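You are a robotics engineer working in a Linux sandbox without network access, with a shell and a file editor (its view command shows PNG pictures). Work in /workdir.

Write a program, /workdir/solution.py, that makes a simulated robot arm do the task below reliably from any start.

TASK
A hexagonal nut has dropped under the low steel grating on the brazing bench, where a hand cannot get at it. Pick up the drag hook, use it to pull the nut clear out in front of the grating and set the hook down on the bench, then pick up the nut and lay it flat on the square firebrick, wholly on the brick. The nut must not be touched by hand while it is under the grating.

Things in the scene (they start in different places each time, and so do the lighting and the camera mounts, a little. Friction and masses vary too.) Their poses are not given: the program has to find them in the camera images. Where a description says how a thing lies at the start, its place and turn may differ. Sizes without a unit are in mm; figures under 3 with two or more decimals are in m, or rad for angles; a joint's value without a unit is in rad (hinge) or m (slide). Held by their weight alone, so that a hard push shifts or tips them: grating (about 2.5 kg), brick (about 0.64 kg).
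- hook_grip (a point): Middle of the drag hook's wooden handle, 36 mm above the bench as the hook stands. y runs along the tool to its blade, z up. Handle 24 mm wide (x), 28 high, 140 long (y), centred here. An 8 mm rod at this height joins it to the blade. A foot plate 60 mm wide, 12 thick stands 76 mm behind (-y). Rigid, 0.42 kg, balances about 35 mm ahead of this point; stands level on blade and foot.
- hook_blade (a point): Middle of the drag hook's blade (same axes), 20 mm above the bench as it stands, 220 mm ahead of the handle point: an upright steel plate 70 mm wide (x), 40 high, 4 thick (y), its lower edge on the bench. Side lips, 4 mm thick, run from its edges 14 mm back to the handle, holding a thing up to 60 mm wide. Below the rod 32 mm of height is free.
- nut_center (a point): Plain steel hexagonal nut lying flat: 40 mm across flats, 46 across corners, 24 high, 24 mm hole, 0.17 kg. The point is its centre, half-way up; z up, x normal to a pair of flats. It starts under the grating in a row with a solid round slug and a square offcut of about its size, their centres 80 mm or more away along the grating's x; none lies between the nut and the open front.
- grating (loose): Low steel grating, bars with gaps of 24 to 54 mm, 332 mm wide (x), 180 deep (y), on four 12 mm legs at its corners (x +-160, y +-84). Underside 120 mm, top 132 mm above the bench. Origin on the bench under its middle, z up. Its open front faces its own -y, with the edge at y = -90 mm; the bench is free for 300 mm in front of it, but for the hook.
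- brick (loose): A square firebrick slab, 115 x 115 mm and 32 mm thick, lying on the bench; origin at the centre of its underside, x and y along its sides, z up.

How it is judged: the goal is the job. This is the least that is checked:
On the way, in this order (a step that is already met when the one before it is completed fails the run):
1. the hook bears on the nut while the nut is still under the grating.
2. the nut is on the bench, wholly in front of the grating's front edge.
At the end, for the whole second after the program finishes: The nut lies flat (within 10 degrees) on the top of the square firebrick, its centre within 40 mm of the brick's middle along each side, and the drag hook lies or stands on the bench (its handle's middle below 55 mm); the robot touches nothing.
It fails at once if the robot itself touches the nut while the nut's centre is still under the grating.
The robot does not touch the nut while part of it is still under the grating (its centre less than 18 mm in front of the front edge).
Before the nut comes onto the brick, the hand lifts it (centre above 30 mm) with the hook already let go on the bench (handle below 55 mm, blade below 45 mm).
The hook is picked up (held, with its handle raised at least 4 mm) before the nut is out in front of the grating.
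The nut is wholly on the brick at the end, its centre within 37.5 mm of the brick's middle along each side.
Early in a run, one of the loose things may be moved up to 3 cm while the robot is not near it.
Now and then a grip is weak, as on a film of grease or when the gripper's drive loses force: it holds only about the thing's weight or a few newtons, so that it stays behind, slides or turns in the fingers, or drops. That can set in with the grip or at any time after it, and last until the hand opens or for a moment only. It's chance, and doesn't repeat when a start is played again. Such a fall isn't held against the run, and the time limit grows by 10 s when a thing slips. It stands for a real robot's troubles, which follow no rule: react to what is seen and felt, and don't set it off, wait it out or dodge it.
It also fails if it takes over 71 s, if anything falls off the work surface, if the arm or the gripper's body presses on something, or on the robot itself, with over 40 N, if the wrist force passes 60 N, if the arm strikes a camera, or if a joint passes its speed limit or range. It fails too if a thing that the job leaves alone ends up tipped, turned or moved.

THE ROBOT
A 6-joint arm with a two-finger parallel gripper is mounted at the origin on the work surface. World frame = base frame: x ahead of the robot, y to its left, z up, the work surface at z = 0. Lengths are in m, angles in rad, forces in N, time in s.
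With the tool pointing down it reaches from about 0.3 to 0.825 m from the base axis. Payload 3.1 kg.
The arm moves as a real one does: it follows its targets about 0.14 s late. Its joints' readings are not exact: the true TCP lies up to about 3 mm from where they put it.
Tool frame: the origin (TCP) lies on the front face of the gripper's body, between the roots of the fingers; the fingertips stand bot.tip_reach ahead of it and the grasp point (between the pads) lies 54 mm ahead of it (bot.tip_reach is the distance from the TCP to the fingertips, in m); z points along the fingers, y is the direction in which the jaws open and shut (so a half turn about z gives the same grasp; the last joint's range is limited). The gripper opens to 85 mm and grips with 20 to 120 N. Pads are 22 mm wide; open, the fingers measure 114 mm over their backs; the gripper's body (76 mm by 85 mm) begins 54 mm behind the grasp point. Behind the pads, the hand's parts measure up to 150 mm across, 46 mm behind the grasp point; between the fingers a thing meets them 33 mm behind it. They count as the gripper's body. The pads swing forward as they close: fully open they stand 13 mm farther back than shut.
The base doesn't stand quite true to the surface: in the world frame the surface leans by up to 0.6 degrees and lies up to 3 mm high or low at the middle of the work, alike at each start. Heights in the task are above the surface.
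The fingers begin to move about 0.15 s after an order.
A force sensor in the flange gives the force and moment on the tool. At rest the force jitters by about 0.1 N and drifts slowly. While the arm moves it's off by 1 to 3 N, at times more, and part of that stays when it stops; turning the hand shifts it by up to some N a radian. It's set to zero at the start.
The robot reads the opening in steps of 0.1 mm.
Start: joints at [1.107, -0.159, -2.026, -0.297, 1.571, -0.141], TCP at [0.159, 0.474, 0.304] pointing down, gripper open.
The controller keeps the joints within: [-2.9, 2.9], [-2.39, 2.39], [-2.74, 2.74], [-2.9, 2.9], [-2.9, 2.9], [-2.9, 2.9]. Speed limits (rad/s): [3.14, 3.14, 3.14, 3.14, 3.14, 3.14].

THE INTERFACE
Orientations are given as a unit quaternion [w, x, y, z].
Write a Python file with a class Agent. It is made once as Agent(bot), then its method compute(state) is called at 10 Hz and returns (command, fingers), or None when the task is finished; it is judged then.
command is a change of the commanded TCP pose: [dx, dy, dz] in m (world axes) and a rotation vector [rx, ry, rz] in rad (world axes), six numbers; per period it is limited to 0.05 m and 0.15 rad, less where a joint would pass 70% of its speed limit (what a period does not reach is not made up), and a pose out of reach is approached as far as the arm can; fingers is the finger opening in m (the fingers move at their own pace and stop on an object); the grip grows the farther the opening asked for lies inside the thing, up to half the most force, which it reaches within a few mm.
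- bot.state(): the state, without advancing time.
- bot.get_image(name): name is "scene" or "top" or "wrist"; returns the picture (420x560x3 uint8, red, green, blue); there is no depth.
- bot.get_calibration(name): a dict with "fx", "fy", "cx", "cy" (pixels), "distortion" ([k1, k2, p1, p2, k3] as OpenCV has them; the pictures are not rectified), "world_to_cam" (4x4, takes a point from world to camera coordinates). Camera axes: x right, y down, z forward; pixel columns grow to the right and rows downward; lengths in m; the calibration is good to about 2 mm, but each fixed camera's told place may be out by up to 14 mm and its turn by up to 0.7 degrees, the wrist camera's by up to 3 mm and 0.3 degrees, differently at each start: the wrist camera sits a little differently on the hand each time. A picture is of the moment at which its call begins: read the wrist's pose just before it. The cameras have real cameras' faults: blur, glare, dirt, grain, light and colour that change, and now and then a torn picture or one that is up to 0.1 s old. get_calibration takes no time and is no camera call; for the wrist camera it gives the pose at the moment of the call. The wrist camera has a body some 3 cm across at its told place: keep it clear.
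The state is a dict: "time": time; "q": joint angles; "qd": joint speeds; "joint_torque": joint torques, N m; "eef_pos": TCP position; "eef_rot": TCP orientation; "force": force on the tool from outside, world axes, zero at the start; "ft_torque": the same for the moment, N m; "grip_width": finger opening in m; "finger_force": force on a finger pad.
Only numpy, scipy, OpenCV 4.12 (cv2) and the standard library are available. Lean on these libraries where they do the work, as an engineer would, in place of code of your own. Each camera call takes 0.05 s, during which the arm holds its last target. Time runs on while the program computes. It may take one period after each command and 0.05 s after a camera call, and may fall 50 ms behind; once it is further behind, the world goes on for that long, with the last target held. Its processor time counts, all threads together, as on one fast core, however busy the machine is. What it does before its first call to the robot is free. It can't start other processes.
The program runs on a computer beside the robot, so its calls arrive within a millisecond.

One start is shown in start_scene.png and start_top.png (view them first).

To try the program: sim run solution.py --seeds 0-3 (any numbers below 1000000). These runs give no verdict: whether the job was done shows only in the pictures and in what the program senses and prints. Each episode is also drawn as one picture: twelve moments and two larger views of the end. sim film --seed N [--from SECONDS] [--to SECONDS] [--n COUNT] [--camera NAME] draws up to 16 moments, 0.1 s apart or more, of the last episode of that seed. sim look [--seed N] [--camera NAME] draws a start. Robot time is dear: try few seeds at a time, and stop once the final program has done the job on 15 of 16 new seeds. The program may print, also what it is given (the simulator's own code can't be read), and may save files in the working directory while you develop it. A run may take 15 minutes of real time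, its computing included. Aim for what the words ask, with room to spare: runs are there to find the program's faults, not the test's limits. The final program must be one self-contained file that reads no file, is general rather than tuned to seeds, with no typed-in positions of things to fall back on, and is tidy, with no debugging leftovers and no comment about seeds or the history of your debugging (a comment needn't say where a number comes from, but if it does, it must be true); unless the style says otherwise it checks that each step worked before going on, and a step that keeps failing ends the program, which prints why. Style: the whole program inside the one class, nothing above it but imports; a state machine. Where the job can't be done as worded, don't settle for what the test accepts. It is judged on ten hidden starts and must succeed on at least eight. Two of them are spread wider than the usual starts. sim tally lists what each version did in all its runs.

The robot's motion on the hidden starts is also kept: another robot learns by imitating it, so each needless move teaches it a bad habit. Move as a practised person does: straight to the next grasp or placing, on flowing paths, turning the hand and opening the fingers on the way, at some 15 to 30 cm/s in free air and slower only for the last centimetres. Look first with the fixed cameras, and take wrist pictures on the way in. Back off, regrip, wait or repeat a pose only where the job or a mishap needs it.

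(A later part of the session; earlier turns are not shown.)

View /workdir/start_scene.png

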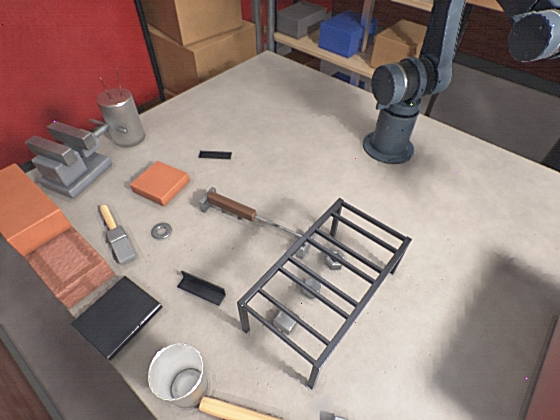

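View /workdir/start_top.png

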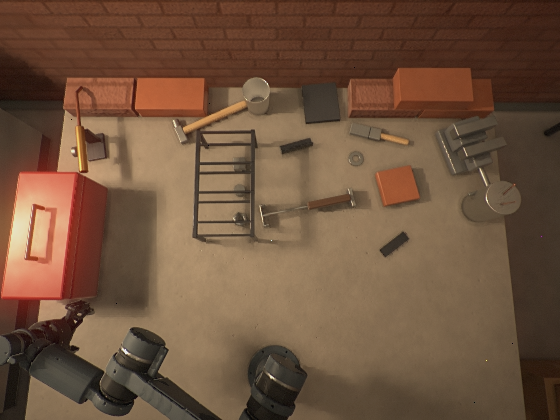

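```bash
cd /workdir && cat -n solution.py | sed -n 1,520p
```

```bash
cd /workdir && cat -n solution.py | sed -n '520,$p' | head -c 29000; cat dev/t8.py
```

```text
     1	from collections import Counter
     2	from types import SimpleNamespace
     3	
     4	import cv2
     5	import numpy as np
     6	from scipy.spatial.transform import Rotation
     7	
     8	
     9	class Agent:
    10	    """Drags a nut out from under a grating with a hook, then lays it on a firebrick.
    11	
    12	    Each state is a method `_on_<name>`, called once a period, that returns the next state
    13	    or None to stay:
    14	
    15	    look > survey > reach_hook > grip_hook > insert > pull > park > release_hook >
    16	    reach_nut > grip_nut > carry > release_nut > inspect > done
    17	
    18	    After a mishap, lay_down, seek_hook and seek_nut lead back into this chain.
    19	
    20	    A thing's pose is (x, y, yaw). The hand's pose is (x, y, z, yaw, tilt) of the grasp
    21	    point: at zero yaw the jaws shut along world x, and tilt swings the fingers toward +y.
    22	    """
    23	
    24	    PERIOD = 0.1
    25	    START_TCP = (0.159, 0.474, 0.304)   # the commanded pose that the first command changes
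    26	    GRASP_DEPTH = 0.054                 # TCP to grasp point
    27	    TILT = np.radians(20)               # leans the hand and its camera away from the grating
    28	    TURN_ARM = 0.2                      # path length that one radian of turning counts as
    29	    FAST, MEDIUM, SLOW = 0.29, 0.15, 0.06
    30	    ACCELERATION = 0.65
    31	    MAX_TRIES = 4
    32	
    33	    FRONT = -0.090                      # front edge in the grating's frame
    34	    LANE = 0.108                        # how far off the middle the blade may pass between the legs
    35	    BLADE, NOSE, BALANCE, FOOT = 0.220, 0.070, 0.035, -0.082   # from the handle's middle
    36	    BRICK_TOP = 0.032
    37	
    38	    HOOK_GRASP_Z, NUT_GRASP_Z = 0.036, 0.024
    39	    HIGH_GRASP_Z = 0.050                # on the handle, with the fingertips above things beside it
    40	    HOOK_OPENING, NUT_OPENING = 0.050, 0.064
    41	    HOOK_LIFT, NUT_LIFT = 0.048, 0.066
    42	    DRAG_PITCH = np.radians(-7)         # blade down, so that the foot passes over clutter
    43	    DRAG_GAP = 0.005                    # blade above the bench while pulling
    44	    BEHIND_NUT = 0.048                  # nut's centre to where the blade comes down
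    45	    PULL_OUT = 0.075                    # nut's centre in front of the edge after the pull
    46	    NUT_FREE = 0.045                    # least such distance at which the hand takes the nut
    47	    STAND_OFF = 0.048                   # grasp point in front of the edge at the deepest reach
    48	    UPRIGHT_TILTS = np.radians([-20, 45])   # taking and laying down a nut that stands on edge
    49	
    50	    def __init__(self, bot):
    51	        cv2.setNumThreads(1)
    52	        self.bot = bot
    53	        self.shapes = self._build_shapes()
    54	        self.phase, self.ticks, self.tries = "look", 0, Counter()
    55	        self.state = None
    56	        self.fingers = 0.085
    57	        self.target = self.commanded = self.path = None
    58	        self.velocity, self.clock = np.zeros(5), 0.0
    59	        self.camera_shift = {"top": np.zeros(2), "scene": np.zeros(2)}
    60	        self.grating = self.hook = self.nut = self.brick = None
    61	        self.first_views = self.clutter = None
    62	        self.sightings, self.grating_sightings, self.moments = [], [], []
    63	        self.aim = self.force_before = self.hold = None
    64	        self.hook_grasp_z = self.HOOK_GRASP_Z
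    65	        self.nut_base = 0.0             # height of what the nut lies on
    66	        self.nut_is_upright = False
    67	        self.slant = 0.0                # the hook's turn from the pull's line, outside the grating
    68	        self.overreach = 0.0            # added to BEHIND_NUT after the blade has landed on the nut
    69	        self.hook_may_be_askew = self.nut_is_hooked = self.pull_is_checked = False
    70	
    71	    def compute(self, state):
    72	        self.state = state
    73	        if self.target is None:
    74	            self._start_motion()
    75	        while self.phase not in ("done", "failed"):
    76	            following = getattr(self, "_on_" + self.phase)()
    77	            if following is None:
    78	                self.ticks += 1
    79	                return self._advance(), self.fingers
    80	            self.phase, self.ticks, self.sightings = following, 0, []
    81	        return None
    82	
    83	    def _succeed(self):
    84	        offset = 1000 * np.abs(self._local(self.brick, self.nut[:2])).max()
    85	        print(f"Done at {self.state['time']:.1f} s: the nut lies flat, {offset:.0f} mm from the brick's middle.")
    86	        return "done"
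    87	
    88	    def _fail(self, reason):
    89	        print(f"Giving up at {self.state['time']:.1f} s: {reason}.")
    90	        return "failed"
    91	
    92	    def _retry(self, phase, reason):
    93	        """Go to `phase` to mend a mishap, unless that mishap keeps coming back."""
    94	        self.tries[reason] += 1
    95	        if self.tries[reason] >= self.MAX_TRIES:
    96	            return self._fail(f"{reason}, {self.MAX_TRIES} times")
    97	        print(f"{self.state['time']:.1f} s: {reason}; trying again.")
    98	        return phase
    99	
   100	    # ------------------------------------------------------------------ states: the hook
   101	
   102	    def _on_look(self):
   103	        """Find everything with the fixed cameras."""
   104	        if self.ticks == 0 and self._find_all():
   105	            return "survey"
   106	        if self.ticks > 0:
   107	            return self._retry("look", "the fixed cameras do not show all the things")
   108	
   109	    def _on_survey(self):
   110	        """Head for the hook in an arc over the grating and measure the nut on the way."""
   111	        if self.ticks == 0:
   112	            above = self._raised(self._hook_grasp(), 0.11)
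   113	            inward = self.nut[:2] * (1 - 0.04 / np.linalg.norm(self.nut[:2]))
   114	            over = [*inward, 0.22, (self.target[3] + 2 * above[3]) / 3, 0.7 * self.TILT]
   115	            self._plan((over, self.FAST, 0.15), (above, self.FAST, 0))
   116	            self.grating_sightings = []
   117	        best_view = self._along([*self.nut[:2], self.grating[2]], -0.04)[:2]
   118	        if np.linalg.norm(self._hand()[:2] - best_view) < 0.12 and not self._arrived():
   119	            view = self._picture("wrist")
   120	            grating = self._match([view], "grating", self.grating, 0.05, np.arange(-6, 7, 3), 0.003)
   121	            if grating.score > 0.12:
   122	                self.grating_sightings.append(grating)
   123	            row = self._along(self.grating, self._local(self.grating, self.nut[:2])[1])
   124	            nut = self._match([view], "nut", row, (0.15, 0.055), np.arange(-5, 60, 10), 0.0014)
   125	            if nut.score > 0.35:
   126	                self.sightings.append(nut)
   127	        elif self.grating_sightings or self._arrived():
   128	            grating, nut = self._agreed(self.grating_sightings), self._agreed(self.sightings, 60)
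   129	            if grating is not None:
   130	                self.nut[:2] = self._world(grating, self._local(self.grating, self.nut[:2]))
   131	                self.grating = grating
   132	            if nut is not None:
   133	                self.nut = nut
   134	            self._align_camera("scene")
   135	            return "reach_hook"
   136	
   137	    def _on_reach_hook(self):
   138	        """Come down on the handle, steered by the wrist camera."""
   139	        if self.ticks == 0:
   140	            self.fingers, self.aim = self.NUT_OPENING, None      # wide enough to see the handle between
   141	            self._plan((self._raised(self._hook_grasp(), 0.05), self.FAST, 0))
   142	        hand = self._hand()
   143	        near = np.linalg.norm(hand[:2] - self._hook_grasp()[:2]) < 0.11
   144	        if near and (self.aim is None or hand[2] > 0.115):
   145	            if self._sight_hook(0.05, np.arange(-10, 11, 2.5)):
   146	                self.fingers = self.HOOK_OPENING
   147	                self._steer_down(self._hook_grasp(), 0.045)
   148	        if self.aim is None:
   149	            if self._arrived(0.4):
   150	                return self._retry("seek_hook", "the hook is not where it was expected")
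   151	        elif self._pressing(10):
   152	            return self._retry("seek_hook", "the fingers met something on the way to the hook")
   153	        elif self._arrived():
   154	            return "grip_hook"
   155	
   156	    def _on_grip_hook(self):
   157	        """Shut on the handle; meanwhile see whether anything has been moved."""
   158	        if self.ticks == 0:
   159	            self.fingers = 0.0
   160	        blade = self._along(self.hook, self.BLADE)[:2]
   161	        if self.ticks == 1 and not self.nut_is_hooked and self._local(self.grating, blade)[1] < self.FRONT:
   162	            self._refresh()
   163	        if self.ticks < 2 or not (self._gripping(0.018, 0.030) or self.ticks > 8):
   164	            return None
   165	        if not (self._gripping(0.018, 0.030) and self._note_hold()):
   166	            return self._retry("seek_hook", "the grip on the hook failed")
   167	        if self.nut_is_hooked:
   168	            return "pull"
   169	        return "park" if self._nut_is_free() else "insert"
   170	
   171	    def _on_insert(self):
   172	        """Lift the hook, pass the blade over the nut and bring it down behind it."""
   173	        if self.ticks == 0:
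   174	            nut_x, nut_y = self._local(self.grating, self.nut[:2])
   175	            blade_x, blade_y = self._local(self.grating, self._blade()[:2])
   176	            behind = (nut_x, nut_y + self.BEHIND_NUT + self.overreach)
   177	            if self.FRONT - (behind[1] - self.hold.reach) < self.STAND_OFF - 0.01:
   178	                return self._retry("lay_down", "the nut lies too deep for this grip on the hook")
   179	            legs = [(self._lifted_hook(), self.MEDIUM, 0.03)]
   180	            lane = np.clip(nut_x, -self.LANE, self.LANE)
   181	            self.slant = self._clearest_slant(lane)
   182	            if blade_y < self.FRONT - 0.04 or (blade_y < self.FRONT + 0.03 and abs(blade_x) > self.LANE):
   183	                legs.append((self._blade_at((lane, self.FRONT - 0.025), self.HOOK_LIFT), self.FAST, 0.04))
   184	            if blade_y < self.FRONT + 0.03 and (lane != nut_x or self.slant):
   185	                legs.append((self._blade_at((lane, self.FRONT + 0.04), self.HOOK_LIFT), self.FAST, 0.015))
   186	            down = self._blade_at(behind, self.DRAG_GAP, self.DRAG_PITCH)
   187	            legs += [(self._blade_at(behind, self.HOOK_LIFT), 0.75 * self.FAST, 0.015),
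   188	                     (self._raised(down, 0.010), 0.08, 0), (down, self.SLOW, 0)]
   189	            if self.hook_may_be_askew:      # the blade's height is unsure: feel for the bench
   190	                legs.append((down + self._levelling(0.05), 0.025, 0))
   191	            self._plan(*legs)
   192	            self.force_before, self.moments = self.state["force"], []
   193	            self.aim = self._world(self.grating, behind)
   194	        if self._hook_slipped():
   195	            return self._retry("lay_down", "the hook slipped in the fingers")
   196	        if self._snagged():
   197	            return self._retry("lay_down", "the hook caught on something")
   198	        blade = self._blade()
   199	        if self._blade_touches() and np.linalg.norm(blade[:2] - self.aim) < 0.015:
   200	            self._halt()
   201	            if blade[2] > 0.012:
   202	                self.overreach += 0.015
   203	                return self._retry("insert", "the blade came down on something")
   204	            self.hold.rise -= blade[2]
   205	            self.hold.corners = None       # the touch turns the handle a little in the pads
   206	            return "pull"
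   207	        if self._arrived() and not self.hook_may_be_askew:
   208	            return "pull"
   209	        if self._arrived(0.3):
   210	            return self._retry("lay_down", "the blade does not reach the bench")
   211	
   212	    def _on_pull(self):
   213	        """Draw the nut straight out through the open front, gently until the blade has met it."""
   214	        if self.ticks == 0:
   215	            self.nut_is_hooked, self.force_before = True, self.state["force"]
   216	            nut_x, nut_y = self._local(self.grating, self.nut[:2])
   217	            blade_y = self._local(self.grating, self._blade()[:2])[1]
   218	            end = min(self.FRONT - self.PULL_OUT + 0.023, blade_y)
   219	            lane = np.clip(nut_x, -self.LANE, self.LANE)
   220	            stops = ((nut_x, blade_y - 0.008, 0.08), (nut_x, nut_y + 0.018, 0.08),
   221	                     (lane, self.FRONT + 0.03, self.MEDIUM))
   222	            stops = [stop for stop in stops if end < stop[1] < blade_y - 0.005] + [(lane, end, self.MEDIUM)]
   223	            legs = [(self._blade_at((x, y), self.DRAG_GAP, self.DRAG_PITCH), speed, 0.005)
   224	                    for x, y, speed in sorted(stops, key=lambda stop: -stop[1])]
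   225	            if self.hook_may_be_askew:
   226	                legs.insert(0, (self._raised(self.target, 0.008), self.SLOW, 0.004))
   227	            self._plan(*legs)
   228	            self.aim = self._world(self.grating, (lane, end - 0.023))
   229	        if self._hook_slipped():
   230	            return self._retry("lay_down", "the hook slipped in the fingers")
   231	        if self._snagged():
   232	            return self._retry("lay_down", "the hook caught on something")
   233	        if self._arrived(0.1):
   234	            self.nut[:2], self.nut_is_hooked = self.aim, False
   235	            return "park"
   236	
   237	    def _on_park(self):
   238	        """Lift the blade off the nut and stand the hook on a free patch beside it."""
   239	        if self.ticks == 0:
   240	            self.hook = self._parking_place()
   241	            off_nut = self._lifted_hook()
   242	            off_nut[:2] += self._turn(off_nut[3]) @ (0, 0.010)
   243	            grasp = self._world(self.hook, (0, self.BLADE - self.hold.reach))
   244	            self.aim = self._levelling(self.hold.rise) + [*grasp, self.hook_grasp_z, self.hook[2], self.TILT]
   245	            self._plan((off_nut, self.MEDIUM, 0.018),
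   246	                       (self._raised(self.aim, self.HOOK_LIFT), self.FAST, 0.025),
   247	                       (self._raised(self.aim, 0.008), self.MEDIUM, 0), (self.aim, self.SLOW, 0))
   248	        if np.linalg.norm(self.target[:2] - self.aim[:2]) > 0.005 or self.ticks == 0:
   249	            self.force_before, self.pull_is_checked = self.state["force"], False
   250	            if self._hook_slipped():
   251	                return self._retry("lay_down", "the hook slipped in the fingers")
< truncated lines 252-282 >
...nd self.aim is None:
   283	            self._sight("nut", self.nut, 0.045, np.arange(-30, 30, 7.5), 0.001, 0.55, self.nut_base)
   284	            nut = self._agreed(self.sightings[-3:], 60)
   285	            if nut is not None:
   286	                self.nut = nut
   287	                if not self._nut_is_free():
   288	                    return self._retry("seek_hook", "the pull left the nut under the grating")
   289	                self._steer_down(self._nut_grasp(), 0.055)
   290	        if self.aim is None:
   291	            if self._arrived(0.4):
   292	                return self._retry("seek_nut", "the nut is not where it was expected")
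   293	        elif self._pressing(10):
   294	            return self._retry("seek_nut", "the fingers met something on the way to the nut")
   295	        elif self._arrived():
   296	            return "grip_nut"
   297	
   298	    def _on_grip_nut(self):
   299	        """Shut on the nut; meanwhile see whether the brick has been moved."""
   300	        if self.ticks == 0:
   301	            self.fingers = 0.0
   302	        if self.ticks == 1:
   303	            seen = [self._match([self._picture(name)], "brick", self.brick, 0.055, np.arange(-20, 21, 5), 0.003)
   304	                    for name in ("top", "scene")]
   305	            poses = [brick.pose for brick in seen if brick.score > 0.6]
   306	            if poses:
   307	                self.brick = np.mean(poses, axis=0)
   308	        if self.ticks > 1 and self._gripping(0.035, 0.048):
   309	            return "carry"
   310	        if self.ticks > 8:
   311	            return self._retry("seek_nut", "the grip on the nut failed")
   312	
   313	    def _on_carry(self):
   314	        """Carry the nut to the middle of the brick and lower it until it rests there."""
   315	        if self.ticks == 0:
   316	            # The hand turns with the arm's swing, which keeps the last joint off its limit.
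   317	            bearing = np.arctan2(self.brick[1], self.brick[0])
   318	            yaw = self.target[3] + 0.7 * (bearing - np.arctan2(self.target[1], self.target[0]))
   319	            yaw, tilt = min(yaw, self._most_yaw(self.brick[:2])), self.TILT
   320	            if self.nut_is_upright:
   321	                yaw, tilt = np.clip(yaw, bearing - 1.0, bearing - 0.3), self.UPRIGHT_TILTS[1]
   322	            self.aim = np.array([*self.brick[:2], self.NUT_GRASP_Z + self.BRICK_TOP, yaw, tilt])
   323	            self._plan(*self._rise_to(self.NUT_GRASP_Z + self.NUT_LIFT),
   324	                       (self._raised(self.aim, self.NUT_LIFT - self.BRICK_TOP), self.FAST, 0.04),
   325	                       (self._raised(self.aim, 0.010), self.MEDIUM, 0), (self.aim, self.SLOW, 0))
   326	        hand = self._hand()
   327	        if self.state["grip_width"] < 0.033:
   328	            return self._retry("seek_nut", "the nut slipped out of the fingers")
   329	        if self._gripping(0.035, 0.048):
   330	            self.nut[:2] = hand[:2]
   331	        if np.linalg.norm(hand[:2] - self.aim[:2]) > 0.02 or self.ticks == 0:
   332	            self.force_before = self.state["force"]
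   333	        elif self._pressing(5):
   334	            self._halt()
   335	        if self._arrived(0.1):
   336	            return "release_nut"
   337	
   338	    def _on_release_nut(self):
   339	        self.fingers = self.NUT_OPENING
   340	        if self.state["grip_width"] > 0.054:
   341	            return "inspect"
   342	        if self.ticks > 15:
   343	            return self._fail("the fingers do not open")
   344	
   345	    def _on_inspect(self):
   346	        """Withdraw upward and see that the nut lies flat, well within the brick."""
   347	        if self.ticks == 0:
   348	            self._plan(([*self._raised(self.target, 0.06)[:4], self.TILT], self.FAST, 0))
   349	        if self._arrived():
   350	            view = self._picture("wrist")
   351	            brick = self._match([view], "brick", self.brick, 0.03, np.arange(-4, 5, 2), 0.002)
   352	            nut = self._match([view], "nut", self.brick, 0.05, np.arange(0, 60, 7.5), 0.001, self.BRICK_TOP)
   353	            if brick.score > 0.45:
   354	                self.brick = brick.pose
   355	            if nut.score > 0.65:
   356	                self.nut = nut.pose
   357	                if self._nut_is_placed():
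   358	                    return self._succeed()
   359	        if self._arrived(0.3):
   360	            return self._retry("seek_nut", "the nut does not lie flat in the middle of the brick")
   361	
   362	    # ------------------------------------------------------------------- states: mishaps
   363	
   364	    def _on_lay_down(self):
   365	        """Stop, and lower the hook where it is for as long as the hand bears its weight."""
   366	        if self.ticks == 0:
   367	            if self._snagged():
   368	                self._halt()
   369	            stop = self.target + 0.1 * self.velocity * (1, 1, 0, 1, 0)
   370	            down = self._levelling(self.hold.rise) + [*stop[:2], self.hook_grasp_z, stop[3], self.TILT]
   371	            self.hook = self._along(self._hand()[[0, 1, 3]], self.hold.reach - self.BLADE)
   372	            self.force_before = np.array([0, 0, np.median(self.hold.loads)])
   373	            self._plan((stop, self.FAST, 0.01), (down, 0.04, 0))
   374	        self.hold.loads.append(self.state["force"][2])
   375	        relieved = min(self.hold.loads[-2:]) > self.force_before[2] + 2.8
   376	        if relieved or self._pressing(7) or not self._handle_between_fingers() or self._arrived():
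   377	            self._halt()
   378	            return "seek_hook"
   379	
   380	    def _on_seek_hook(self):
   381	        """Let go, rise and find the hook again."""
   382	        if self.ticks == 0:
   383	            self.fingers, self.aim, self.hook_may_be_askew = self.HOOK_OPENING, None, True
   384	        if self.aim is None:
   385	            if self.state["grip_width"] > 0.035 or self.ticks > 8:
   386	                self.aim = self._raised(self._hook_grasp(), 0.075)
   387	                self._plan(*self._rise_to(self.aim[2]), (self.aim, self.FAST, 0))
   388	        elif self._arrived():
   389	            if self._sight_hook(0.08, np.arange(-28, 29, 4)):
   390	                out_of_the_way = self._hook_gap([self.nut[:2]]) > 0.045
   391	                return "reach_nut" if self._nut_is_free() and out_of_the_way else "reach_hook"
   392	            if self._arrived(0.4):
   393	                hook = self._find_hook([self._picture("scene"), self._picture("top")], self.hook[:2], 0.2)
   394	                self.hook = hook.pose
   395	                return self._retry("seek_hook", "the wrist camera does not show the hook")
   396	
   397	    def _on_seek_nut(self):
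   398	        """Let go and look down from higher up: where the nut was last, then along its way."""
   399	        misses = self.tries["the nut is nowhere to be seen"]
   400	        if self.ticks == 0:
   401	            self.fingers = self.NUT_OPENING
   402	            pulled = self._along(self.grating, self.FRONT - self.PULL_OUT)[:2]
   403	            spot = (self.nut[:2], self.brick[:2], (self.brick[:2] + pulled) / 2, pulled)[misses]
   404	            yaw = min(self.target[3], self._most_yaw(spot) - 0.1)
   405	            self.aim = np.array([*self._along([*spot, yaw], -0.04)[:2], 0.20, yaw, self.TILT])
   406	            self._plan(*self._rise_to(0.11), (self.aim, self.FAST, 0))
   407	        if not self._arrived(0.2):
   408	            return None
   409	        if self._find_fallen_nut():
   410	            if self.nut_base > 0 and not self.nut_is_upright and self._nut_is_placed():
   411	                return self._succeed()
   412	        else:
   413	            self._refresh()
   414	            if self._nut_is_free():
   415	                return self._retry("seek_nut", "the nut is nowhere to be seen")
   416	        if self._nut_is_free():
   417	            return "reach_nut"
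   418	        return self._retry("seek_hook", "the nut is too near the grating for the hand")
   419	
   420	    # ---------------------------------------------------------------- grasps and places
   421	
   422	    def _hook_grasp(self):
   423	        """At the balance point, or farther back if the nut lies deep under the grating."""
   424	        nut_y, handle_y = self._local(self.grating, [self.nut[:2], self.hook[:2]])[:, 1]
   425	        deepest = max(handle_y, nut_y + self.BEHIND_NUT + self.overreach - self.BLADE)
   426	        along = np.clip(self.FRONT - self.STAND_OFF - deepest, -0.005, self.BALANCE)
   427	        point = self._world(self.hook, (0, along))
   428	        yaw = min(self._wrap(self.hook[2], 360), self._most_yaw(point))
   429	        return np.array([*point, self.hook_grasp_z, yaw, self.TILT])
   430	
   431	    def _nut_grasp(self):
   432	        """Across the pair of flats that needs little turning and leaves the fingers room."""
   433	        def cost(yaw):
   434	            outline = [(x, y) for x in (-0.05, -0.035, 0.035, 0.05) for y in (-0.012, 0.015)]
   435	            fingers = self._world([*self.nut[:2], yaw], outline)
   436	            gaps = [self._hook_gap(fingers)]
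   437	            if self.nut_base == 0:
   438	                gaps.append(self._gap(fingers, self.brick, (0, 0), (0.0575, 0.0575)))
   439	            return abs(yaw - (self.grating[2] - 0.15)) + 200 * max(0, 0.006 - min(gaps))
   440	
   441	        if self.nut_is_upright:      # across its corners, with the hand leaning along its axis
   442	            most = self._most_yaw(self.nut[:2]) - 0.2
   443	            yaw = most - (most - self.nut[2]) % np.pi
   444	            return np.array([*self.nut[:2], self.nut_base + self.NUT_GRASP_Z, yaw, self.UPRIGHT_TILTS[0]])
   445	        nearest = self.grating[2] + self._wrap(self.nut[2] - self.grating[2], 60)
   446	        yaws = [yaw for yaw in nearest + np.radians([-120, -60, 0, 60])
   447	                if yaw < self._most_yaw(self.nut[:2])]
   448	        yaw = min(yaws, key=lambda yaw: cost(yaw) + 0.5 * abs(yaw - self.path.poses[-1, 3]))
   449	        return np.array([*self.nut[:2], self.nut_base + self.NUT_GRASP_Z, yaw, self.TILT])
   450	
   451	    def _clearest_slant(self, lane):
   452	        """The slant that keeps the hook's foot away from clutter, going in and at the end of the pull."""
   453	        foot = [(x, self.FOOT) for x in (-0.045, -0.03, 0, 0.03, 0.045)]
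   454	        start = self._along(self._hand()[[0, 1, 3]], self.hold.reach - self.BLADE)
   455	
   456	        def cost(slant):
   457	            yaw = self.grating[2] + slant
   458	            entry, end = (self._along([*self._world(self.grating, (lane, y)), yaw], -self.BLADE)
   459	                          for y in (self.FRONT - 0.025, self.FRONT - self.PULL_OUT + 0.023))
   460	            going_in = [self.clutter(self._world(pose, foot)) for pose in np.linspace(start, entry, 5)[2:]]
   461	            beyond_limit = max(0, end[2] - self._most_yaw(end[:2]))
   462	            return (np.mean(going_in) + np.mean(self.clutter(self._world(end, foot)))
   463	                    + 0.8 * abs(slant) + 10 * beyond_limit)
   464	
   465	        return min(np.radians([0, -5, 5, -10, 10, -15, 15]), key=cost)
   466	
   467	    def _parking_place(self):
   468	        """The nearest pose for the hook that is free of clutter and leaves room at the nut."""
   469	        outline = [(x, y) for y, half in ((-0.085, 0.03), (-0.06, 0.03), (-0.02, 0.015), (0.02, 0.04),
   470	                                          (0.05, 0.04), (0.09, 0.005), (0.13, 0.005), (0.17, 0.005),
   471	                                          (0.21, 0.035)) for x in (-half, 0, half)]
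   472	        nut_x, nut_y = self._local(self.grating, self.nut[:2])
   473	        blade_y = min(nut_y + 0.04, self.FRONT - 0.025)
   474	        options = []
   475	        for side in (-0.14, -0.12, -0.10, 0.10, 0.12, 0.14):
   476	            for turn in np.radians(np.arange(-24, 25, 8)):
   477	                yaw = self.grating[2] + turn
   478	                blade = self._world(self.grating, (nut_x + side, blade_y))
   479	                pose = self._along([*blade, yaw], -self.BLADE)
   480	                points = self._world(pose, outline)
   481	                grasp = self._world(pose, (0, self.BALANCE))
   482	                cost = (np.linalg.norm(grasp - self.target[:2]) + 0.25 * abs(turn - self.slant)
   483	                        + 0.2 * np.linalg.norm(grasp)
   484	                        + 0.1 * np.sum(self.clutter(points))
   485	                        + 20 * max(0, 0.04 - self._gap(points, self.brick, (0, 0), (0.0575, 0.0575)))
   486	                        + 20 * max(0, 0.06 - np.linalg.norm(points - self.nut[:2], axis=1).min())
   487	                        + 5 * max(0, yaw - self._most_yaw(grasp))
   488	                        + 2 * max(0, abs(np.linalg.norm(grasp) - 0.53) - 0.17))
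   489	                options.append((cost, pose))
   490	        return min(options, key=lambda option: option[0])[1]
   491	
   492	    def _hook_gap(self, points):
   493	        """Least distance of points from the hook's handle, foot, rod and blade."""
   494	        parts = ((0.0, (0.012, 0.070)), (-0.076, (0.030, 0.006)), (0.145, (0.004, 0.075)), (0.213, (0.035, 0.009)))
   495	        return min(self._gap(points, self.hook, (0, along), half) for along, half in parts)
   496	
   497	    def _most_yaw(self, point):
   498	        """Largest yaw of the tilted hand that keeps the last joint within its range."""
   499	        return np.arctan2(point[1], point[0]) + 0.87
   500	
   501	    def _nut_is_free(self):
   502	        return self._local(self.grating, self.nut[:2])[1] < self.FRONT - self.NUT_FREE
   503	
   504	    def _nut_is_placed(self):
   505	        return np.abs(self._local(self.brick, self.nut[:2])).max() < 0.028
   506	
   507	    def _blade_at(self, point, height, pitch=0.0):
   508	        """Hand pose that puts the blade's lower edge at a point of the grating's frame."""
   509	        back, up = self._turn(pitch) @ (-self.hold.reach, self.hook_grasp_z)
   510	        yaw = self.grating[2] + self.slant * np.clip((self.FRONT + 0.03 - point[1]) / 0.055, 0, 1)
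   511	        grasp = self._along([*self._world(self.grating, point), yaw], back)[:2]
   512	        return self._levelling(self.hold.rise) + [*grasp, height + up, yaw, self.TILT + pitch]
   513	
   514	    def _blade(self):
   515	        """Where the lower edge of the held hook's blade is."""
   516	        hand = self._hand() - self._levelling(self.hold.rise)
   517	        ahead, up = self._turn(hand[4] - self.TILT) @ (self.hold.reach, -self.hook_grasp_z)
   518	        return np.array([*self._world(hand[[0, 1, 3]], (0, ahead)), hand[2] + up])
   519	
   520	    def _lifted_hook(self):
```

```text
   520	    def _lifted_hook(self):
   521	        height = self.hook_grasp_z + self.HOOK_LIFT
   522	        return self._levelling(self.hold.rise) + [*self.target[:2], height, self.target[3], self.TILT]
   523	
   524	    def _levelling(self, rise):
   525	        """Change of hand pose that makes up for a hook gripped with its blade propped up by `rise`."""
   526	        slope = rise / (self.BLADE - self.FOOT)
   527	        return np.array([0, 0, self.hold.reach * slope - rise, 0, -slope])
   528	
   529	    # ----------------------------------------------------------------------------- touch
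   530	
   531	    def _blade_touches(self):
   532	        """True when the moment about the jaws' axis has stepped up and stays there."""
   533	        self.moments.append(self.state["ft_torque"][:2] @ self._turn(self.target[3])[:, 0])
   534	        return len(self.moments) > 6 and min(self.moments[-2:]) > np.median(self.moments[-9:-2]) + 0.33
   535	
   536	    def _pressing(self, limit):
   537	        return self.state["force"][2] - self.force_before[2] > limit
   538	
   539	    def _snagged(self):
   540	        return np.linalg.norm((self.state["force"] - self.force_before)[:2]) > 12
   541	
   542	    def _gripping(self, least, most):
   543	        return least < self.state["grip_width"] < most and self.state["finger_force"] > 45
   544	
   545	    def _handle_between_fingers(self):
   546	        return abs(self.state["grip_width"] - self.hold.width) < 0.0025
   547	
   548	    def _hook_slipped(self):
   549	        """True once the handle has left the fingers or twice seems to have shifted in them."""
   550	        hold = self.hold
   551	        hold.loads.append(self.state["force"][2])
   552	        if not self._handle_between_fingers():
   553	            return True
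   554	        weak = self.state["finger_force"] < 15
   555	        hand = self._hand()
   556	        nose = self._world(hand[[0, 1, 3]], (0, hold.reach - self.BLADE + self.NOSE))
   557	        in_view = self._local(self.grating, nose)[1] < self.FRONT - 0.012
   558	        if weak:
   559	            hold.doubts += 1
   560	        elif in_view and (hold.doubts or self.ticks % 4 == 1):
   561	            hold.doubts = hold.doubts + 1 if np.any(np.abs(self._handle_shift()) > 0.0011) else 0
   562	        return hold.doubts >= 2
   563	
   564	    # ---------------------------------------------------------------------------- motion
   565	
   566	    def _start_motion(self):
   567	        hand = self._hand()
   568	        self.target = np.array([*self.START_TCP[:2], self.START_TCP[2] - self.GRASP_DEPTH, hand[3], 0.0])
   569	        self.commanded = self._tcp_pose(self.target)
   570	        self._halt(self.target)
   571	
   572	    def _hand(self):
   573	        """The hand's measured pose."""
   574	        axes = Rotation.from_quat(self.state["eef_rot"], scalar_first=True).as_matrix()
   575	        yaw = np.arctan2(axes[1, 1], axes[0, 1])
   576	        if self.target is not None:
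   577	            yaw = self.target[3] + self._wrap(yaw - self.target[3], 360)
   578	        grasp_point = self.state["eef_pos"] + self.GRASP_DEPTH * axes[:, 2]
   579	        return np.array([*grasp_point, yaw, np.arctan2(axes[2, 0], -axes[2, 2])])
   580	
   581	    def _tcp_pose(self, hand):
   582	        turn = Rotation.from_euler("ZX", hand[3:]) * Rotation.from_matrix([[0, 1, 0], [1, 0, 0], [0, 0, -1]])
   583	        return hand[:3] - turn.apply([0, 0, self.GRASP_DEPTH]), turn
   584	
   585	    @staticmethod
   586	    def _raised(hand, height):
   587	        return np.asarray(hand) + (0, 0, height, 0, 0)
   588	
   589	    def _rise_to(self, height):
   590	        """The leg, if one is needed, that goes straight up to a height."""
   591	        rise = height - self.target[2]
   592	        return [(self._raised(self.target, rise), self.FAST, 0.04)] if rise > 0.005 else []
   593	
   594	    def _steer_down(self, grasp, clearance):
   595	        """Lead the path down onto a grasp from above, unless it already ends there."""
   596	        if self.aim is None or np.abs((grasp - self.aim) * (1, 1, 1, 0.05, 0)).max() > 0.002:
   597	            self.aim, self.force_before = grasp, self.state["force"]
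   598	            height = min(clearance + 0.01, max(clearance, self.target[2] - grasp[2] - 0.01))
   599	            self._plan((self._raised(grasp, height), self.FAST, 0.05),
   600	                       (self._raised(grasp, 0.01), self.MEDIUM, 0), (grasp, self.SLOW, 0))
   601	
   602	    def _plan(self, *legs):
   603	        """Lay a timed path through legs (pose, speed, corner radius), from the present motion."""
   604	        scale = np.array([1, 1, 1, self.TURN_ARM, self.TURN_ARM])
   605	        speed_now = np.linalg.norm(self.velocity * scale)
   606	        if speed_now > 0.07:
   607	            legs = ((self.target + 0.08 * self.velocity, max(speed_now, legs[0][1]), 0.03),) + legs
   608	        corners = [self.target * scale] + [np.asarray(leg[0]) * scale for leg in legs]
   609	        points, limits = [corners[0]], [speed_now]
   610	        for i, (_, speed, radius) in enumerate(legs, 1):
   611	            start = end = corners[i]
   612	            if i < len(legs):
   613	                before, after = points[-1] - corners[i], corners[i + 1] - corners[i]
   614	                start = corners[i] + before * min(radius / (np.linalg.norm(before) + 1e-9), 0.95)
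   615	                end = corners[i] + after * min(radius / (np.linalg.norm(after) + 1e-9), 0.5)
   616	            line = np.linspace(points[-1], start, int(np.linalg.norm(start - points[-1]) / 0.002) + 2)[1:]
   617	            points += list(line)
   618	            limits += [speed] * len(line)
   619	            if np.linalg.norm(end - start) > 1e-5:
   620	                t = np.linspace(0, 1, int(np.linalg.norm(end - start) / 0.002) + 4)[1:, None]
   621	                points += list((1 - t) ** 2 * start + 2 * t * (1 - t) * corners[i] + t ** 2 * end)
   622	                limits += list(speed + (legs[i][1] - speed) * t[:, 0])
   623	        points, speeds = np.array(points), np.array(limits)
   624	        steps = np.diff(points, axis=0)
   625	        lengths = np.linalg.norm(steps, axis=1) + 1e-9
   626	        bends = np.linalg.norm(np.diff(steps / lengths[:, None], axis=0), axis=1)
   627	        radii = np.maximum(0.5 * (lengths[1:] + lengths[:-1]), 0.002) / (bends + 1e-9)
   628	        speeds[1:-1] = np.minimum(speeds[1:-1], np.sqrt(1.6 * self.ACCELERATION * radii))
   629	        speeds[-1] = 0
   630	        gains = 2 * self.ACCELERATION * lengths
   631	        for i in range(len(gains)):
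   632	            speeds[i + 1] = min(speeds[i + 1], np.sqrt(speeds[i] ** 2 + gains[i]))
   633	        for i in reversed(range(len(gains))):
   634	            speeds[i] = min(speeds[i], np.sqrt(speeds[i + 1] ** 2 + gains[i]))
   635	        times = np.cumsum(lengths / np.maximum(0.5 * (speeds[1:] + speeds[:-1]), 0.02))
   636	        self.path, self.clock = SimpleNamespace(times=np.r_[0, times], poses=points / scale), 0.0
   637	
   638	    def _halt(self, pose=None):
   639	        """End the path at a pose, by default where the hand is."""
   640	        self.target = self._hand() if pose is None else pose
   641	        self.path = SimpleNamespace(times=np.array([-self.PERIOD]), poses=self.target[None])
   642	        self.velocity, self.clock = np.zeros(5), 0.0
   643	
   644	    def _arrived(self, for_at_least=0.0):
   645	        return self.clock >= self.path.times[-1] + for_at_least - 1e-6
   646	
   647	    def _advance(self):
   648	        """Go one period along the path and return the command for it."""
   649	        def at(time):
   650	            return np.array([np.interp(time, self.path.times, column) for column in self.path.poses.T])
   651	
   652	        self.clock += self.PERIOD
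   653	        self.target = at(self.clock)
   654	        self.velocity = (at(self.clock + 0.01) - self.target) / 0.01
   655	        (position, turn), (old_position, old_turn) = self._tcp_pose(self.target), self.commanded
   656	        step, spin = position - old_position, (turn * old_turn.inv()).as_rotvec()
   657	        share = 1 / max(1, np.linalg.norm(step) / 0.045, np.linalg.norm(spin) / 0.14)
   658	        self.commanded = old_position + share * step, Rotation.from_rotvec(share * spin) * old_turn
   659	        return share * np.r_[step, spin]
   660	
   661	    # -------------------------------------------------------------------- finding things
   662	
   663	    def _find_all(self):
   664	        """Search the whole work area, and bring the two fixed cameras into agreement."""
   665	        self.camera_shift = {"top": np.zeros(2), "scene": np.zeros(2)}
   666	        views = top, scene = self._picture("top"), self._picture("scene")
   667	        middle, reach = np.array([0.53, 0.0]), (0.27, 0.58)
   668	        candidates = self._candidates(top, "grating", middle, reach, np.arange(-90, 90, 5), 2)
   669	        grating, grating_poses = self._confirm(views, "grating", candidates)
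   670	        for view, pose in zip(views, grating_poses):
   671	            self.camera_shift[view.name] = pose[:2] - grating.pose[:2]
   672	            self._shift_view(view, self.camera_shift[view.name])
   673	        hook = self._find_hook(views, middle, reach)
   674	        candidates = self._candidates(top, "brick", middle, reach, np.arange(0, 90, 10), 2)
   675	        brick, _ = self._confirm(views, "brick", candidates)
   676	        self.grating, self.hook, self.brick = grating.pose, hook.pose, brick.pose
   677	        if self._local(self.grating, self.hook[:2])[1] > 0:      # the hook lies before the open front
   678	            self.grating[2] = self._wrap(self.grating[2] + np.pi, 360)
   679	        self.nut = self._match(views, "nut", self.grating, (0.14, 0.06), np.arange(0, 60, 10), 0.0015).pose
   680	        self.first_views, self.clutter = views, self._map_clutter(top)
   681	        self.hook_grasp_z = self.HIGH_GRASP_Z if self._crowding(top) > 0.1 else self.HOOK_GRASP_Z
   682	        return min(grating.score, hook.score, brick.score) > 0.33
   683	
   684	    def _find_hook(self, views, centre, reach):
   685	        candidates = self._candidates(views[0], "hook", centre, reach, np.arange(0, 360, 8), 6)
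   686	        return self._confirm(views, "hook", candidates)[0]
   687	
   688	    def _find_fallen_nut(self):
   689	        """Search the wrist camera's whole view for the nut: flat or on edge, on the bench or the brick."""
   690	        view = self._picture("wrist")
   691	        fixed = [SimpleNamespace(**{**vars(first), "image": self.bot.get_image(first.name)})
   692	                 for first in self.first_views]
   693	        best = 0.35
   694	        for base, centre, reach in ((0.0, self._along(self.aim[[0, 1, 3]], 0.05)[:2], 0.2),
   695	                                    (self.BRICK_TOP, self.brick[:2], 0.075)):
   696	            for name, turns in (("nut", np.arange(0, 60, 10)), ("upright nut", np.arange(0, 180, 15))):
   697	                for pose in self._candidates(view, name, centre, reach, turns, 3, 0.002, base):
   698	                    seen = self._match([view], name, pose, 0.005, np.arange(-12, 13, 4), 0.001, base)
   699	                    point = seen.pose[:2]
   700	                    from_brick = self._gap([point], self.brick, (0, 0), (0.0575, 0.0575))
   701	                    if (from_brick > 0 if base else from_brick < 0.005) or self._hook_gap([point]) < 0.005:
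   702	                        continue
   703	                    merit = seen.score
   704	                    if name == "nut":      # a round thing fits just as well when turned
   705	                        merit -= self._match([view], name, seen.pose, 0.002, [30], 0.001, base).score - 0.2
   706	                    merit -= max(0, self._likeness_to_start(fixed, point) - 0.6)
   707	                    if merit > best:
   708	                        best, self.nut = merit, seen.pose
   709	                        self.nut_base, self.nut_is_upright = base, name != "nut"
   710	        return best > 0.35
   711	
   712	    def _likeness_to_start(self, views, point):
   713	        """Near 1 if a fixed camera shows the same thing at a point as it did at the start."""
   714	        def patch(view):
   715	            image, _ = self._rectify(view, 0.015, np.array([*point, 0]), np.array([8, 8]), 0.003)
   716	            return cv2.GaussianBlur(cv2.cvtColor(image, cv2.COLOR_RGB2GRAY), (0, 0), 0.8)
   717	
   718	        return max(cv2.matchTemplate(patch(now), patch(first), cv2.TM_CCOEFF_NORMED).item()
   719	                   for now, first in zip(views, self.first_views))
   720	
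   721	    def _candidates(self, view, name, centre, reach, turns, count, step=0.005, base=0.0):
   722	        """The best few separate poses of a coarse, wide search."""
   723	        found = self._match([view], name, [*centre, 0], reach, turns, step, base)
   724	        scores, poses = found.scores.copy(), []
   725	        for _ in range(count):
   726	            turn, row, column = np.unravel_index(scores.argmax(), scores.shape)
   727	            poses.append(found.pose_at((turn, row, column)))
   728	            alike = np.abs(self._wrap(np.radians(turns - turns[turn]), 360)) < np.pi / 2
   729	            scores[alike, max(row - 16, 0):row + 17, max(column - 16, 0):column + 17] = -1
   730	        return poses
   731	
   732	    def _confirm(self, views, name, candidates):
   733	        """The candidate that fits best in all the views, and its pose in each of them."""
   734	        fits = [[self._match([view], name, pose, 0.045, np.arange(-6, 7, 3), 0.003) for view in views]
   735	                for pose in candidates]
   736	        best = max(fits, key=lambda matches: sum(match.score for match in matches))
   737	        poses, scores = [match.pose for match in best], np.array([match.score for match in best])
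   738	        pose = np.average(poses, axis=0, weights=np.clip(scores - 0.25, 0.001, 0.25))
   739	        return SimpleNamespace(pose=pose, score=scores.mean()), poses
   740	
   741	    def _align_camera(self, name):
   742	        """Take a picture and correct that fixed camera so that it shows the grating in its place."""
   743	        view = self._picture(name)
   744	        seen = self._match([view], "grating", self.grating, 0.06, np.arange(-4, 5, 2), 0.003)
   745	        if seen.score > 0.3:
   746	            self.camera_shift[name] = self.camera_shift[name] + seen.pose[:2] - self.grating[:2]
   747	            self._shift_view(view, seen.pose[:2] - self.grating[:2])
   748	        return view
   749	
   750	    def _refresh(self):
   751	        """Follow the grating and the nut with the fixed cameras, should they have moved."""
   752	        scene = self._picture("scene")
   753	        seen = self._match([scene], "grating", self.grating, 0.045, np.arange(-9, 10, 3), 0.003)
< truncated lines 235-238 >
... = self._world(self.grating, (self._local(self.grating, self.nut[:2])[0], -0.06))
   758	        nut = self._match(views, "nut", [*lane, self.grating[2]], (0.04, 0.135), np.arange(0, 60, 10), 0.0015)
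   759	        if nut.score > max(0.33, nut.score_near(self.nut[:2], 0.009) + 0.1):
   760	            self.nut = nut.pose
   761	
   762	    def _sight(self, name, pose, reach, turns, resolution, least, base=0.0):
   763	        """Take a wrist picture and note the thing in it, if it shows well enough."""
   764	        seen = self._match([self._picture("wrist")], name, pose, reach, turns, resolution, base)
   765	        if seen.score > least:
   766	            self.sightings.append(seen)
   767	
   768	    def _sight_hook(self, reach, turns):
   769	        """Look for the handle's front end; True once two wrist pictures agree on the hook's pose."""
   770	        self._sight("nose", self._along(self.hook, self.NOSE), reach, turns, 0.0012, 0.45)
   771	        nose = self._agreed(self.sightings[-3:], tolerance=0.007)
   772	        if nose is not None:
   773	            self.hook = self._along(nose, -self.NOSE)
   774	        return nose is not None
   775	
   776	    def _agreed(self, sightings, symmetry=360, tolerance=0.005):
   777	        """Mean of the strongest group of two or more like sightings: torn or stale ones drop out."""
   778	        groups = [[other for other in sightings if np.linalg.norm(other.pose[:2] - one.pose[:2]) < tolerance]
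   779	                  for one in sightings]
   780	        groups = [group for group in groups if len(group) > 1]
   781	        if not groups:
   782	            return None
   783	        group = max(groups, key=lambda group: sum(seen.score ** 2 for seen in group))
   784	        poses = np.array([seen.pose for seen in group])
   785	        poses[:, 2] = poses[-1, 2] + self._wrap(poses[:, 2] - poses[-1, 2], symmetry)
   786	        return np.average(poses, axis=0, weights=[seen.score ** 2 for seen in group])
   787	
   788	    def _note_hold(self):
   789	        """Measure where the handle sits in the shut fingers."""
   790	        view, hand = self._picture("wrist"), self._hand()[[0, 1, 3]]
   791	        nose = self._match([view], "nose", self._along(hand, 0.05), (0.008, 0.04), np.arange(-2, 3), 0.0008)
   792	        self.hold = SimpleNamespace(
   793	            view=view, nose=nose.pose, corners=None, width=self.state["grip_width"], doubts=0, loads=[], rise=0.0,
   794	            reach=self._local(hand, nose.pose[:2])[1] + self.BLADE - self.NOSE)
   795	        return nose.score > 0.35
   796	
   797	    def _handle_corners(self, margin):
   798	        """Edge features around the two front corners of the held handle."""
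   799	        step, patches = 0.0004, []
   800	        for side in (-0.011, 0.011):
   801	            centre = np.array([*self._world(self.hold.nose, (side, -0.005)), self.hold.nose[2]])
   802	            image, visible = self._rectify(self.hold.view, 0.049, centre, np.array([24, 32]), step)
   803	            trim = 10 - margin
   804	            channels = np.dstack(self._features(image, np.ones_like(visible), "red", step)[:2])
   805	            patches.append(channels[trim:len(channels) - trim, trim:channels.shape[1] - trim])
   806	        return patches
   807	
   808	    def _handle_shift(self):
   809	        """How far the handle's front end has moved since it was first seen, and how much narrower it looks."""
   810	        self.hold.view.image = self.bot.get_image("wrist")
   811	        if self.hold.corners is None:
   812	            self.hold.corners = self._handle_corners(margin=0)
   813	        shifts = []
   814	        for now, before in zip(self._handle_corners(margin=10), self.hold.corners):
   815	            _, likeness, _, place = cv2.minMaxLoc(cv2.matchTemplate(now, before, cv2.TM_CCORR_NORMED))
   816	            if likeness < 0.4:
   817	                return np.array([np.inf, np.inf])
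   818	            shifts.append(0.0004 * (np.array(place) - 10))
   819	        left, right = shifts
   820	        return np.array([(left[1] + right[1]) / 2, left[0] - right[0]])
   821	
   822	    def _crowding(self, view):
   823	        """Strength of the edges on the bench where the fingers come down beside the handle."""
   824	        step, half = 0.003, np.array([19, 16])
   825	        hook = self._match([view], "hook", self.hook, 0.025, np.arange(-4, 5, 2), 0.0025).pose
   826	        image, _ = self._rectify(view, 0.036, self._along(hook, self.BALANCE + 0.005), half, step)
   827	        slope = self._slope(image)
   828	        beside = np.abs(step * np.arange(-half[0], half[0] + 1)) > 0.023
   829	        return np.percentile(slope[:, beside], 97)
   830	
   831	    def _map_clutter(self, view):
   832	        """A function that tells, from 0 to 1, how sure it is that something lies near each point."""
   833	        step, half = 0.004, np.array([110, 110])
   834	        frame = self._along(self.grating, -0.3)
   835	        image, _ = self._rectify(view, 0.01, frame, half, step)
   836	        slope = self._slope(image)
   837	        things = np.clip((slope - 2 * np.median(slope) - 0.025) / 0.05, 0, 1)
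   838	        for outline in (self._box(-30, 30, -90, 230, 0), self._box(-52, 52, 190, 240, 0),
   839	                        self._box(-48, 48, -100, -55, 0)):
   840	            corners = self._local(frame, self._world(self.hook, outline[:, :2])) / step + half
   841	            cv2.fillConvexPoly(things, np.round(corners).astype(np.int32), 0)
   842	        things = cv2.blur(cv2.dilate(cv2.blur(things, (3, 3)), np.ones((9, 9), np.uint8)), (5, 5))
   843	
   844	        def near(points):
   845	            cells = np.clip(np.round(self._local(frame, points) / step + half), 0, 2 * half).astype(int)
   846	            return things[cells[:, 1], cells[:, 0]]
   847	
   848	        return near
   849	
   850	    # ------------------------------------------------- matching shapes against pictures
   851	
   852	    def _build_shapes(self):
   853	        """Each shape: its upper edges, and the areas that are redder or darker than their rim."""
   854	        def loop(corners):
   855	            return list(zip(corners, np.roll(corners, -1, axis=0)))
   856	
   857	        def line(*ends):
   858	            return tuple(np.reshape(ends, (2, 3)) * 1e-3)
   859	
   860	        def hexagon(flats):
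   861	            angles = np.radians(np.arange(30, 360, 60))
   862	            return np.c_[np.cos(angles) * flats / 3 ** 0.5, np.sin(angles) * flats / 3 ** 0.5, [0.024] * 6]
   863	
   864	        def shape(height, edges, areas, tint, rim):
   865	            return SimpleNamespace(height=height, edges=np.array(edges), areas=areas, tint=tint, rim=rim)
   866	
   867	        bars = [self._box(x - 3, x + 3, -84, 84, 128) for x in (-160, -120, -60, -30, 30, 60, 120, 160)]
   868	        bars += [self._box(-166, 166, y - 6, y + 6, 130) for y in (-84, 84)]
   869	        handle, brick = self._box(-12, 12, -70, 70, 48), self._box(-57.5, 57.5, -57.5, 57.5, 32)
   870	        hook = (loop(handle) + loop(self._box(-30, 30, -82, -70, 40))
   871	                + [line(x, 70, 36, x, 218, 36) for x in (-4, 4)]
   872	                + [line(-35, y, 40, 35, y, 40) for y in (218, 222)]
   873	                + [line(x, 204, 40, x, 222, 40) for x in (-35, 35)])
   874	        nose = ([line(x, -45, 46, x, 0, 46) for x in (-12, 12)] + [line(-12, 0, 48, 12, 0, 48)] * 2
   875	                + [line(x, 0, 36, x, 70, 36) for x in (-4, 4)])
   876	        upright = (loop(self._box(-11.5, 11.5, -12, 12, 40)) + [line(x, -12, 20, x, 12, 20) for x in (-23, 23)]
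   877	                   + [line(x / 2, y, 40, x, y, 20) for x in (-23, 23) for y in (-12, 12)])
   878	        return {
   879	            "upright nut": shape(0.034, upright, [], "dark", 0.005),
   880	            "grating": shape(0.130, sum(map(loop, bars), []), bars, "dark", 0.012),
   881	            "hook": shape(0.044, hook, [handle], "red", 0.016),
   882	            "nose": shape(0.048, nose, [self._box(-12, 12, -25, 0, 48)], "red", 0.008),
   883	            "brick": shape(0.032, loop(brick), [brick], "red", 0.020),
   884	            "nut": shape(0.024, loop(hexagon(0.040)) + loop(hexagon(0.024)), [hexagon(0.024)], "dark", 0.005),
   885	        }
   886	
   887	    def _picture(self, name):
   888	        calibration = self.bot.get_calibration(name)
   889	        view = SimpleNamespace(
   890	            name=name, image=self.bot.get_image(name), distortion=np.asarray(calibration["distortion"], float),
   891	            matrix=np.array([[calibration["fx"], 0, calibration["cx"]],
   892	                             [0, calibration["fy"], calibration["cy"]], [0, 0, 1]]),
   893	            world_to_cam=np.array(calibration["world_to_cam"], float))
   894	        view.usable = np.full(view.image.shape[:2], 255, np.uint8)
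   895	        self._shift_view(view, self.camera_shift.get(name, np.zeros(2)))
   896	        if name == "wrist":
   897	            # The fingers fill the lower corners and the palm the lowest rows.
   898	            gap = int(10 + 1400 * self.state["grip_width"])
   899	            view.usable[255:, :294 - gap] = view.usable[255:, 294 + gap:] = view.usable[392:] = 0
   900	        return view
   901	
   902	    @staticmethod
   903	    def _shift_view(view, shift):
   904	        view.world_to_cam[:3, 3] += view.world_to_cam[:3, :2] @ shift
   905	        view.eye = np.linalg.inv(view.world_to_cam)[:3, 3]
   906	
   907	    def _rectify(self, view, height, pose, half, step):
   908	        """The level plane at a height around a pose, seen from above, and where it is visible."""
   909	        plane = np.zeros((4, 3))
   910	        plane[:2, :2] = self._turn(pose[2]) * step
   911	        plane[:, 2] = [*(pose[:2] - plane[:2, :2] @ half), height, 1]
   912	        maps = cv2.initUndistortRectifyMap(
   913	            view.matrix, view.distortion, np.eye(3), np.linalg.inv((view.world_to_cam @ plane)[:3]),
   914	            (2 * int(half[0]) + 1, 2 * int(half[1]) + 1), cv2.CV_32FC1)
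   915	        pixels_per_step = step * view.matrix[0, 0] / np.linalg.norm(view.eye - (*pose[:2], height))
   916	        image = view.image
   917	        if pixels_per_step > 1.3:
   918	            image = cv2.GaussianBlur(image, (0, 0), 0.4 * pixels_per_step)
   919	        return (cv2.remap(image, *maps, cv2.INTER_LINEAR, borderMode=cv2.BORDER_REPLICATE),
   920	                cv2.remap(view.usable, *maps, cv2.INTER_NEAREST) > 0)
   921	
   922	    @staticmethod
   923	    def _slope(image):
   924	        """Relative change of brightness per pixel."""
   925	        logs = np.log(cv2.GaussianBlur(image.astype(np.float32), (0, 0), 0.8) + 12)
   926	        return np.hypot(cv2.Sobel(logs, -1, 1, 0), cv2.Sobel(logs, -1, 0, 1)).mean(axis=2) / 8
   927	
   928	    @staticmethod
   929	    def _features(image, visible, tint, step):
   930	        """Edge direction (two channels, blind to the sign of the contrast) and tint."""
   931	        logs = np.log(cv2.GaussianBlur(image.astype(np.float32), (0, 0), 0.9) + 12)
   932	        dx, dy = cv2.Sobel(logs, -1, 1, 0, scale=1 / 8), cv2.Sobel(logs, -1, 0, 1, scale=1 / 8)
   933	        mean = np.full((1, 3), 1 / 3, np.float32)
   934	        xx, yy, xy = (cv2.transform(product, mean) for product in (dx * dx, dy * dy, dx * dy))
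   935	        slope = np.sqrt(xx + yy) + 1e-6
   936	        sample = (slice(None, None, 3),) * 2
   937	        shown = visible[sample] if visible[sample].any() else ...
   938	        weight = visible / (slope * (slope + 0.025 + 2 * np.median(slope[sample][shown])))
   939	        if tint == "red":
   940	            red = logs[..., 0] - logs[..., 1]
   941	            amount = (red - np.percentile(red[sample][shown], 30)) / 0.3
   942	        else:
   943	            size = int(0.03 / step) | 1
   944	            amount = cv2.morphologyEx(cv2.transform(logs, mean), cv2.MORPH_BLACKHAT,
   945	                                      np.ones((size, size), np.uint8)) / 0.5
   946	        channels = (xx - yy) * weight, 2 * xy * weight, np.clip(amount, 0, 1) * visible
   947	        return [channel.astype(np.float32) for channel in channels]
   948	
   949	    def _template(self, shape, eye, turn, step):
   950	        """The features that a turned shape would show to a camera at `eye`, and their origin."""
   951	        def flatten(points):
   952	            spread = (eye[2] - shape.height) / (eye[2] - points[..., 2:])
   953	            return (eye[:2] + (points[..., :2] @ self._turn(turn).T - eye[:2]) * spread) / step
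   954	
   955	        ends = flatten(shape.edges)
   956	        origin = np.floor(ends.min(axis=(0, 1)) - shape.rim / step - 1).astype(int)
   957	        width, height = np.ceil(ends.max(axis=(0, 1)) + shape.rim / step + 2).astype(int) - origin
   958	        spans = ends[:, 1] - ends[:, 0]
   959	        lengths = np.hypot(*spans.T)
   960	        counts = np.ceil(1.5 * lengths).astype(int)
   961	        edge = np.repeat(np.arange(len(counts)), counts)
   962	        along = (np.arange(len(edge)) - (np.cumsum(counts) - counts)[edge] + 0.5) / counts[edge]
   963	        points = ends[edge, 0] + spans[edge] * along[:, None] - origin
   964	        cells, rest = points.astype(int), points % 1
   965	        corners = [(0, 0), (1, 0), (0, 1), (1, 1)]
   966	        index = np.concatenate([(cells + corner) @ (1, width) for corner in corners])
   967	        weights = np.array([np.abs(1 - rest - corner).prod(axis=1) for corner in corners])
   968	        weights *= (lengths / counts)[edge] / lengths.sum()
   969	        doubled = 2 * nimport sys;sys.path.insert(0,'/workdir')
from u import *;from solution import Agent;from types import SimpleNamespace
A=[]
for k in list(range(15))+[201]:
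    if k<100: d=load(k)
    else:
        log,pics,ev=pickle.load(open(f'/workdir/data/L{k}.pkl','rb'));d={'st':log[0][0]}
        for p in pics[:2]: d[p[0]]=[p[3]];d[p[0]+'_cal']=p[2]
    class B0:
        def get_image(s,n): return d[n][0]
        def get_calibration(s,n): return d[n+'_cal']
    a=Agent(B0());a.state=d['st'];a._find_all();g=a._hook_grasp();a._hand=lambda:g;a.hold=SimpleNamespace(reach=.185)
    nx=a._local(a.grating,a.nut[:2])[0];sl=a._clearest_slant(nx)
    p=a._along([*a._world(a.grating,(nx,-.142)),a.grating[2]+sl],-.22)
    v=a.first_views[0];f=a._along(a.grating,-.3);im,_=a._rectify(v,.01,f,(175,160),.002)
    X,Y=np.meshgrid(np.arange(-175,176),np.arange(-160,161));c=a.clutter(a._world(f,np.c_[X.ravel(),Y.ravel()]*.002)).reshape(X.shape)
    im[...,2]=np.clip(im[...,2]+c*120,0,255)
    for e in a.shapes['hook'].edges: q=(a._local(f,a._world(p,e[:,:2]))/.002+(175,160)).astype(int);cv2.line(im,tuple(q[0]),tuple(q[1]),(0,255,0))
    A.append(cv2.putText(im[::-1].copy(),'%d %.0f'%(k,sl*57.3),(5,20),0,.6,(255,255,0),2))
mont(A,4,'a')
```

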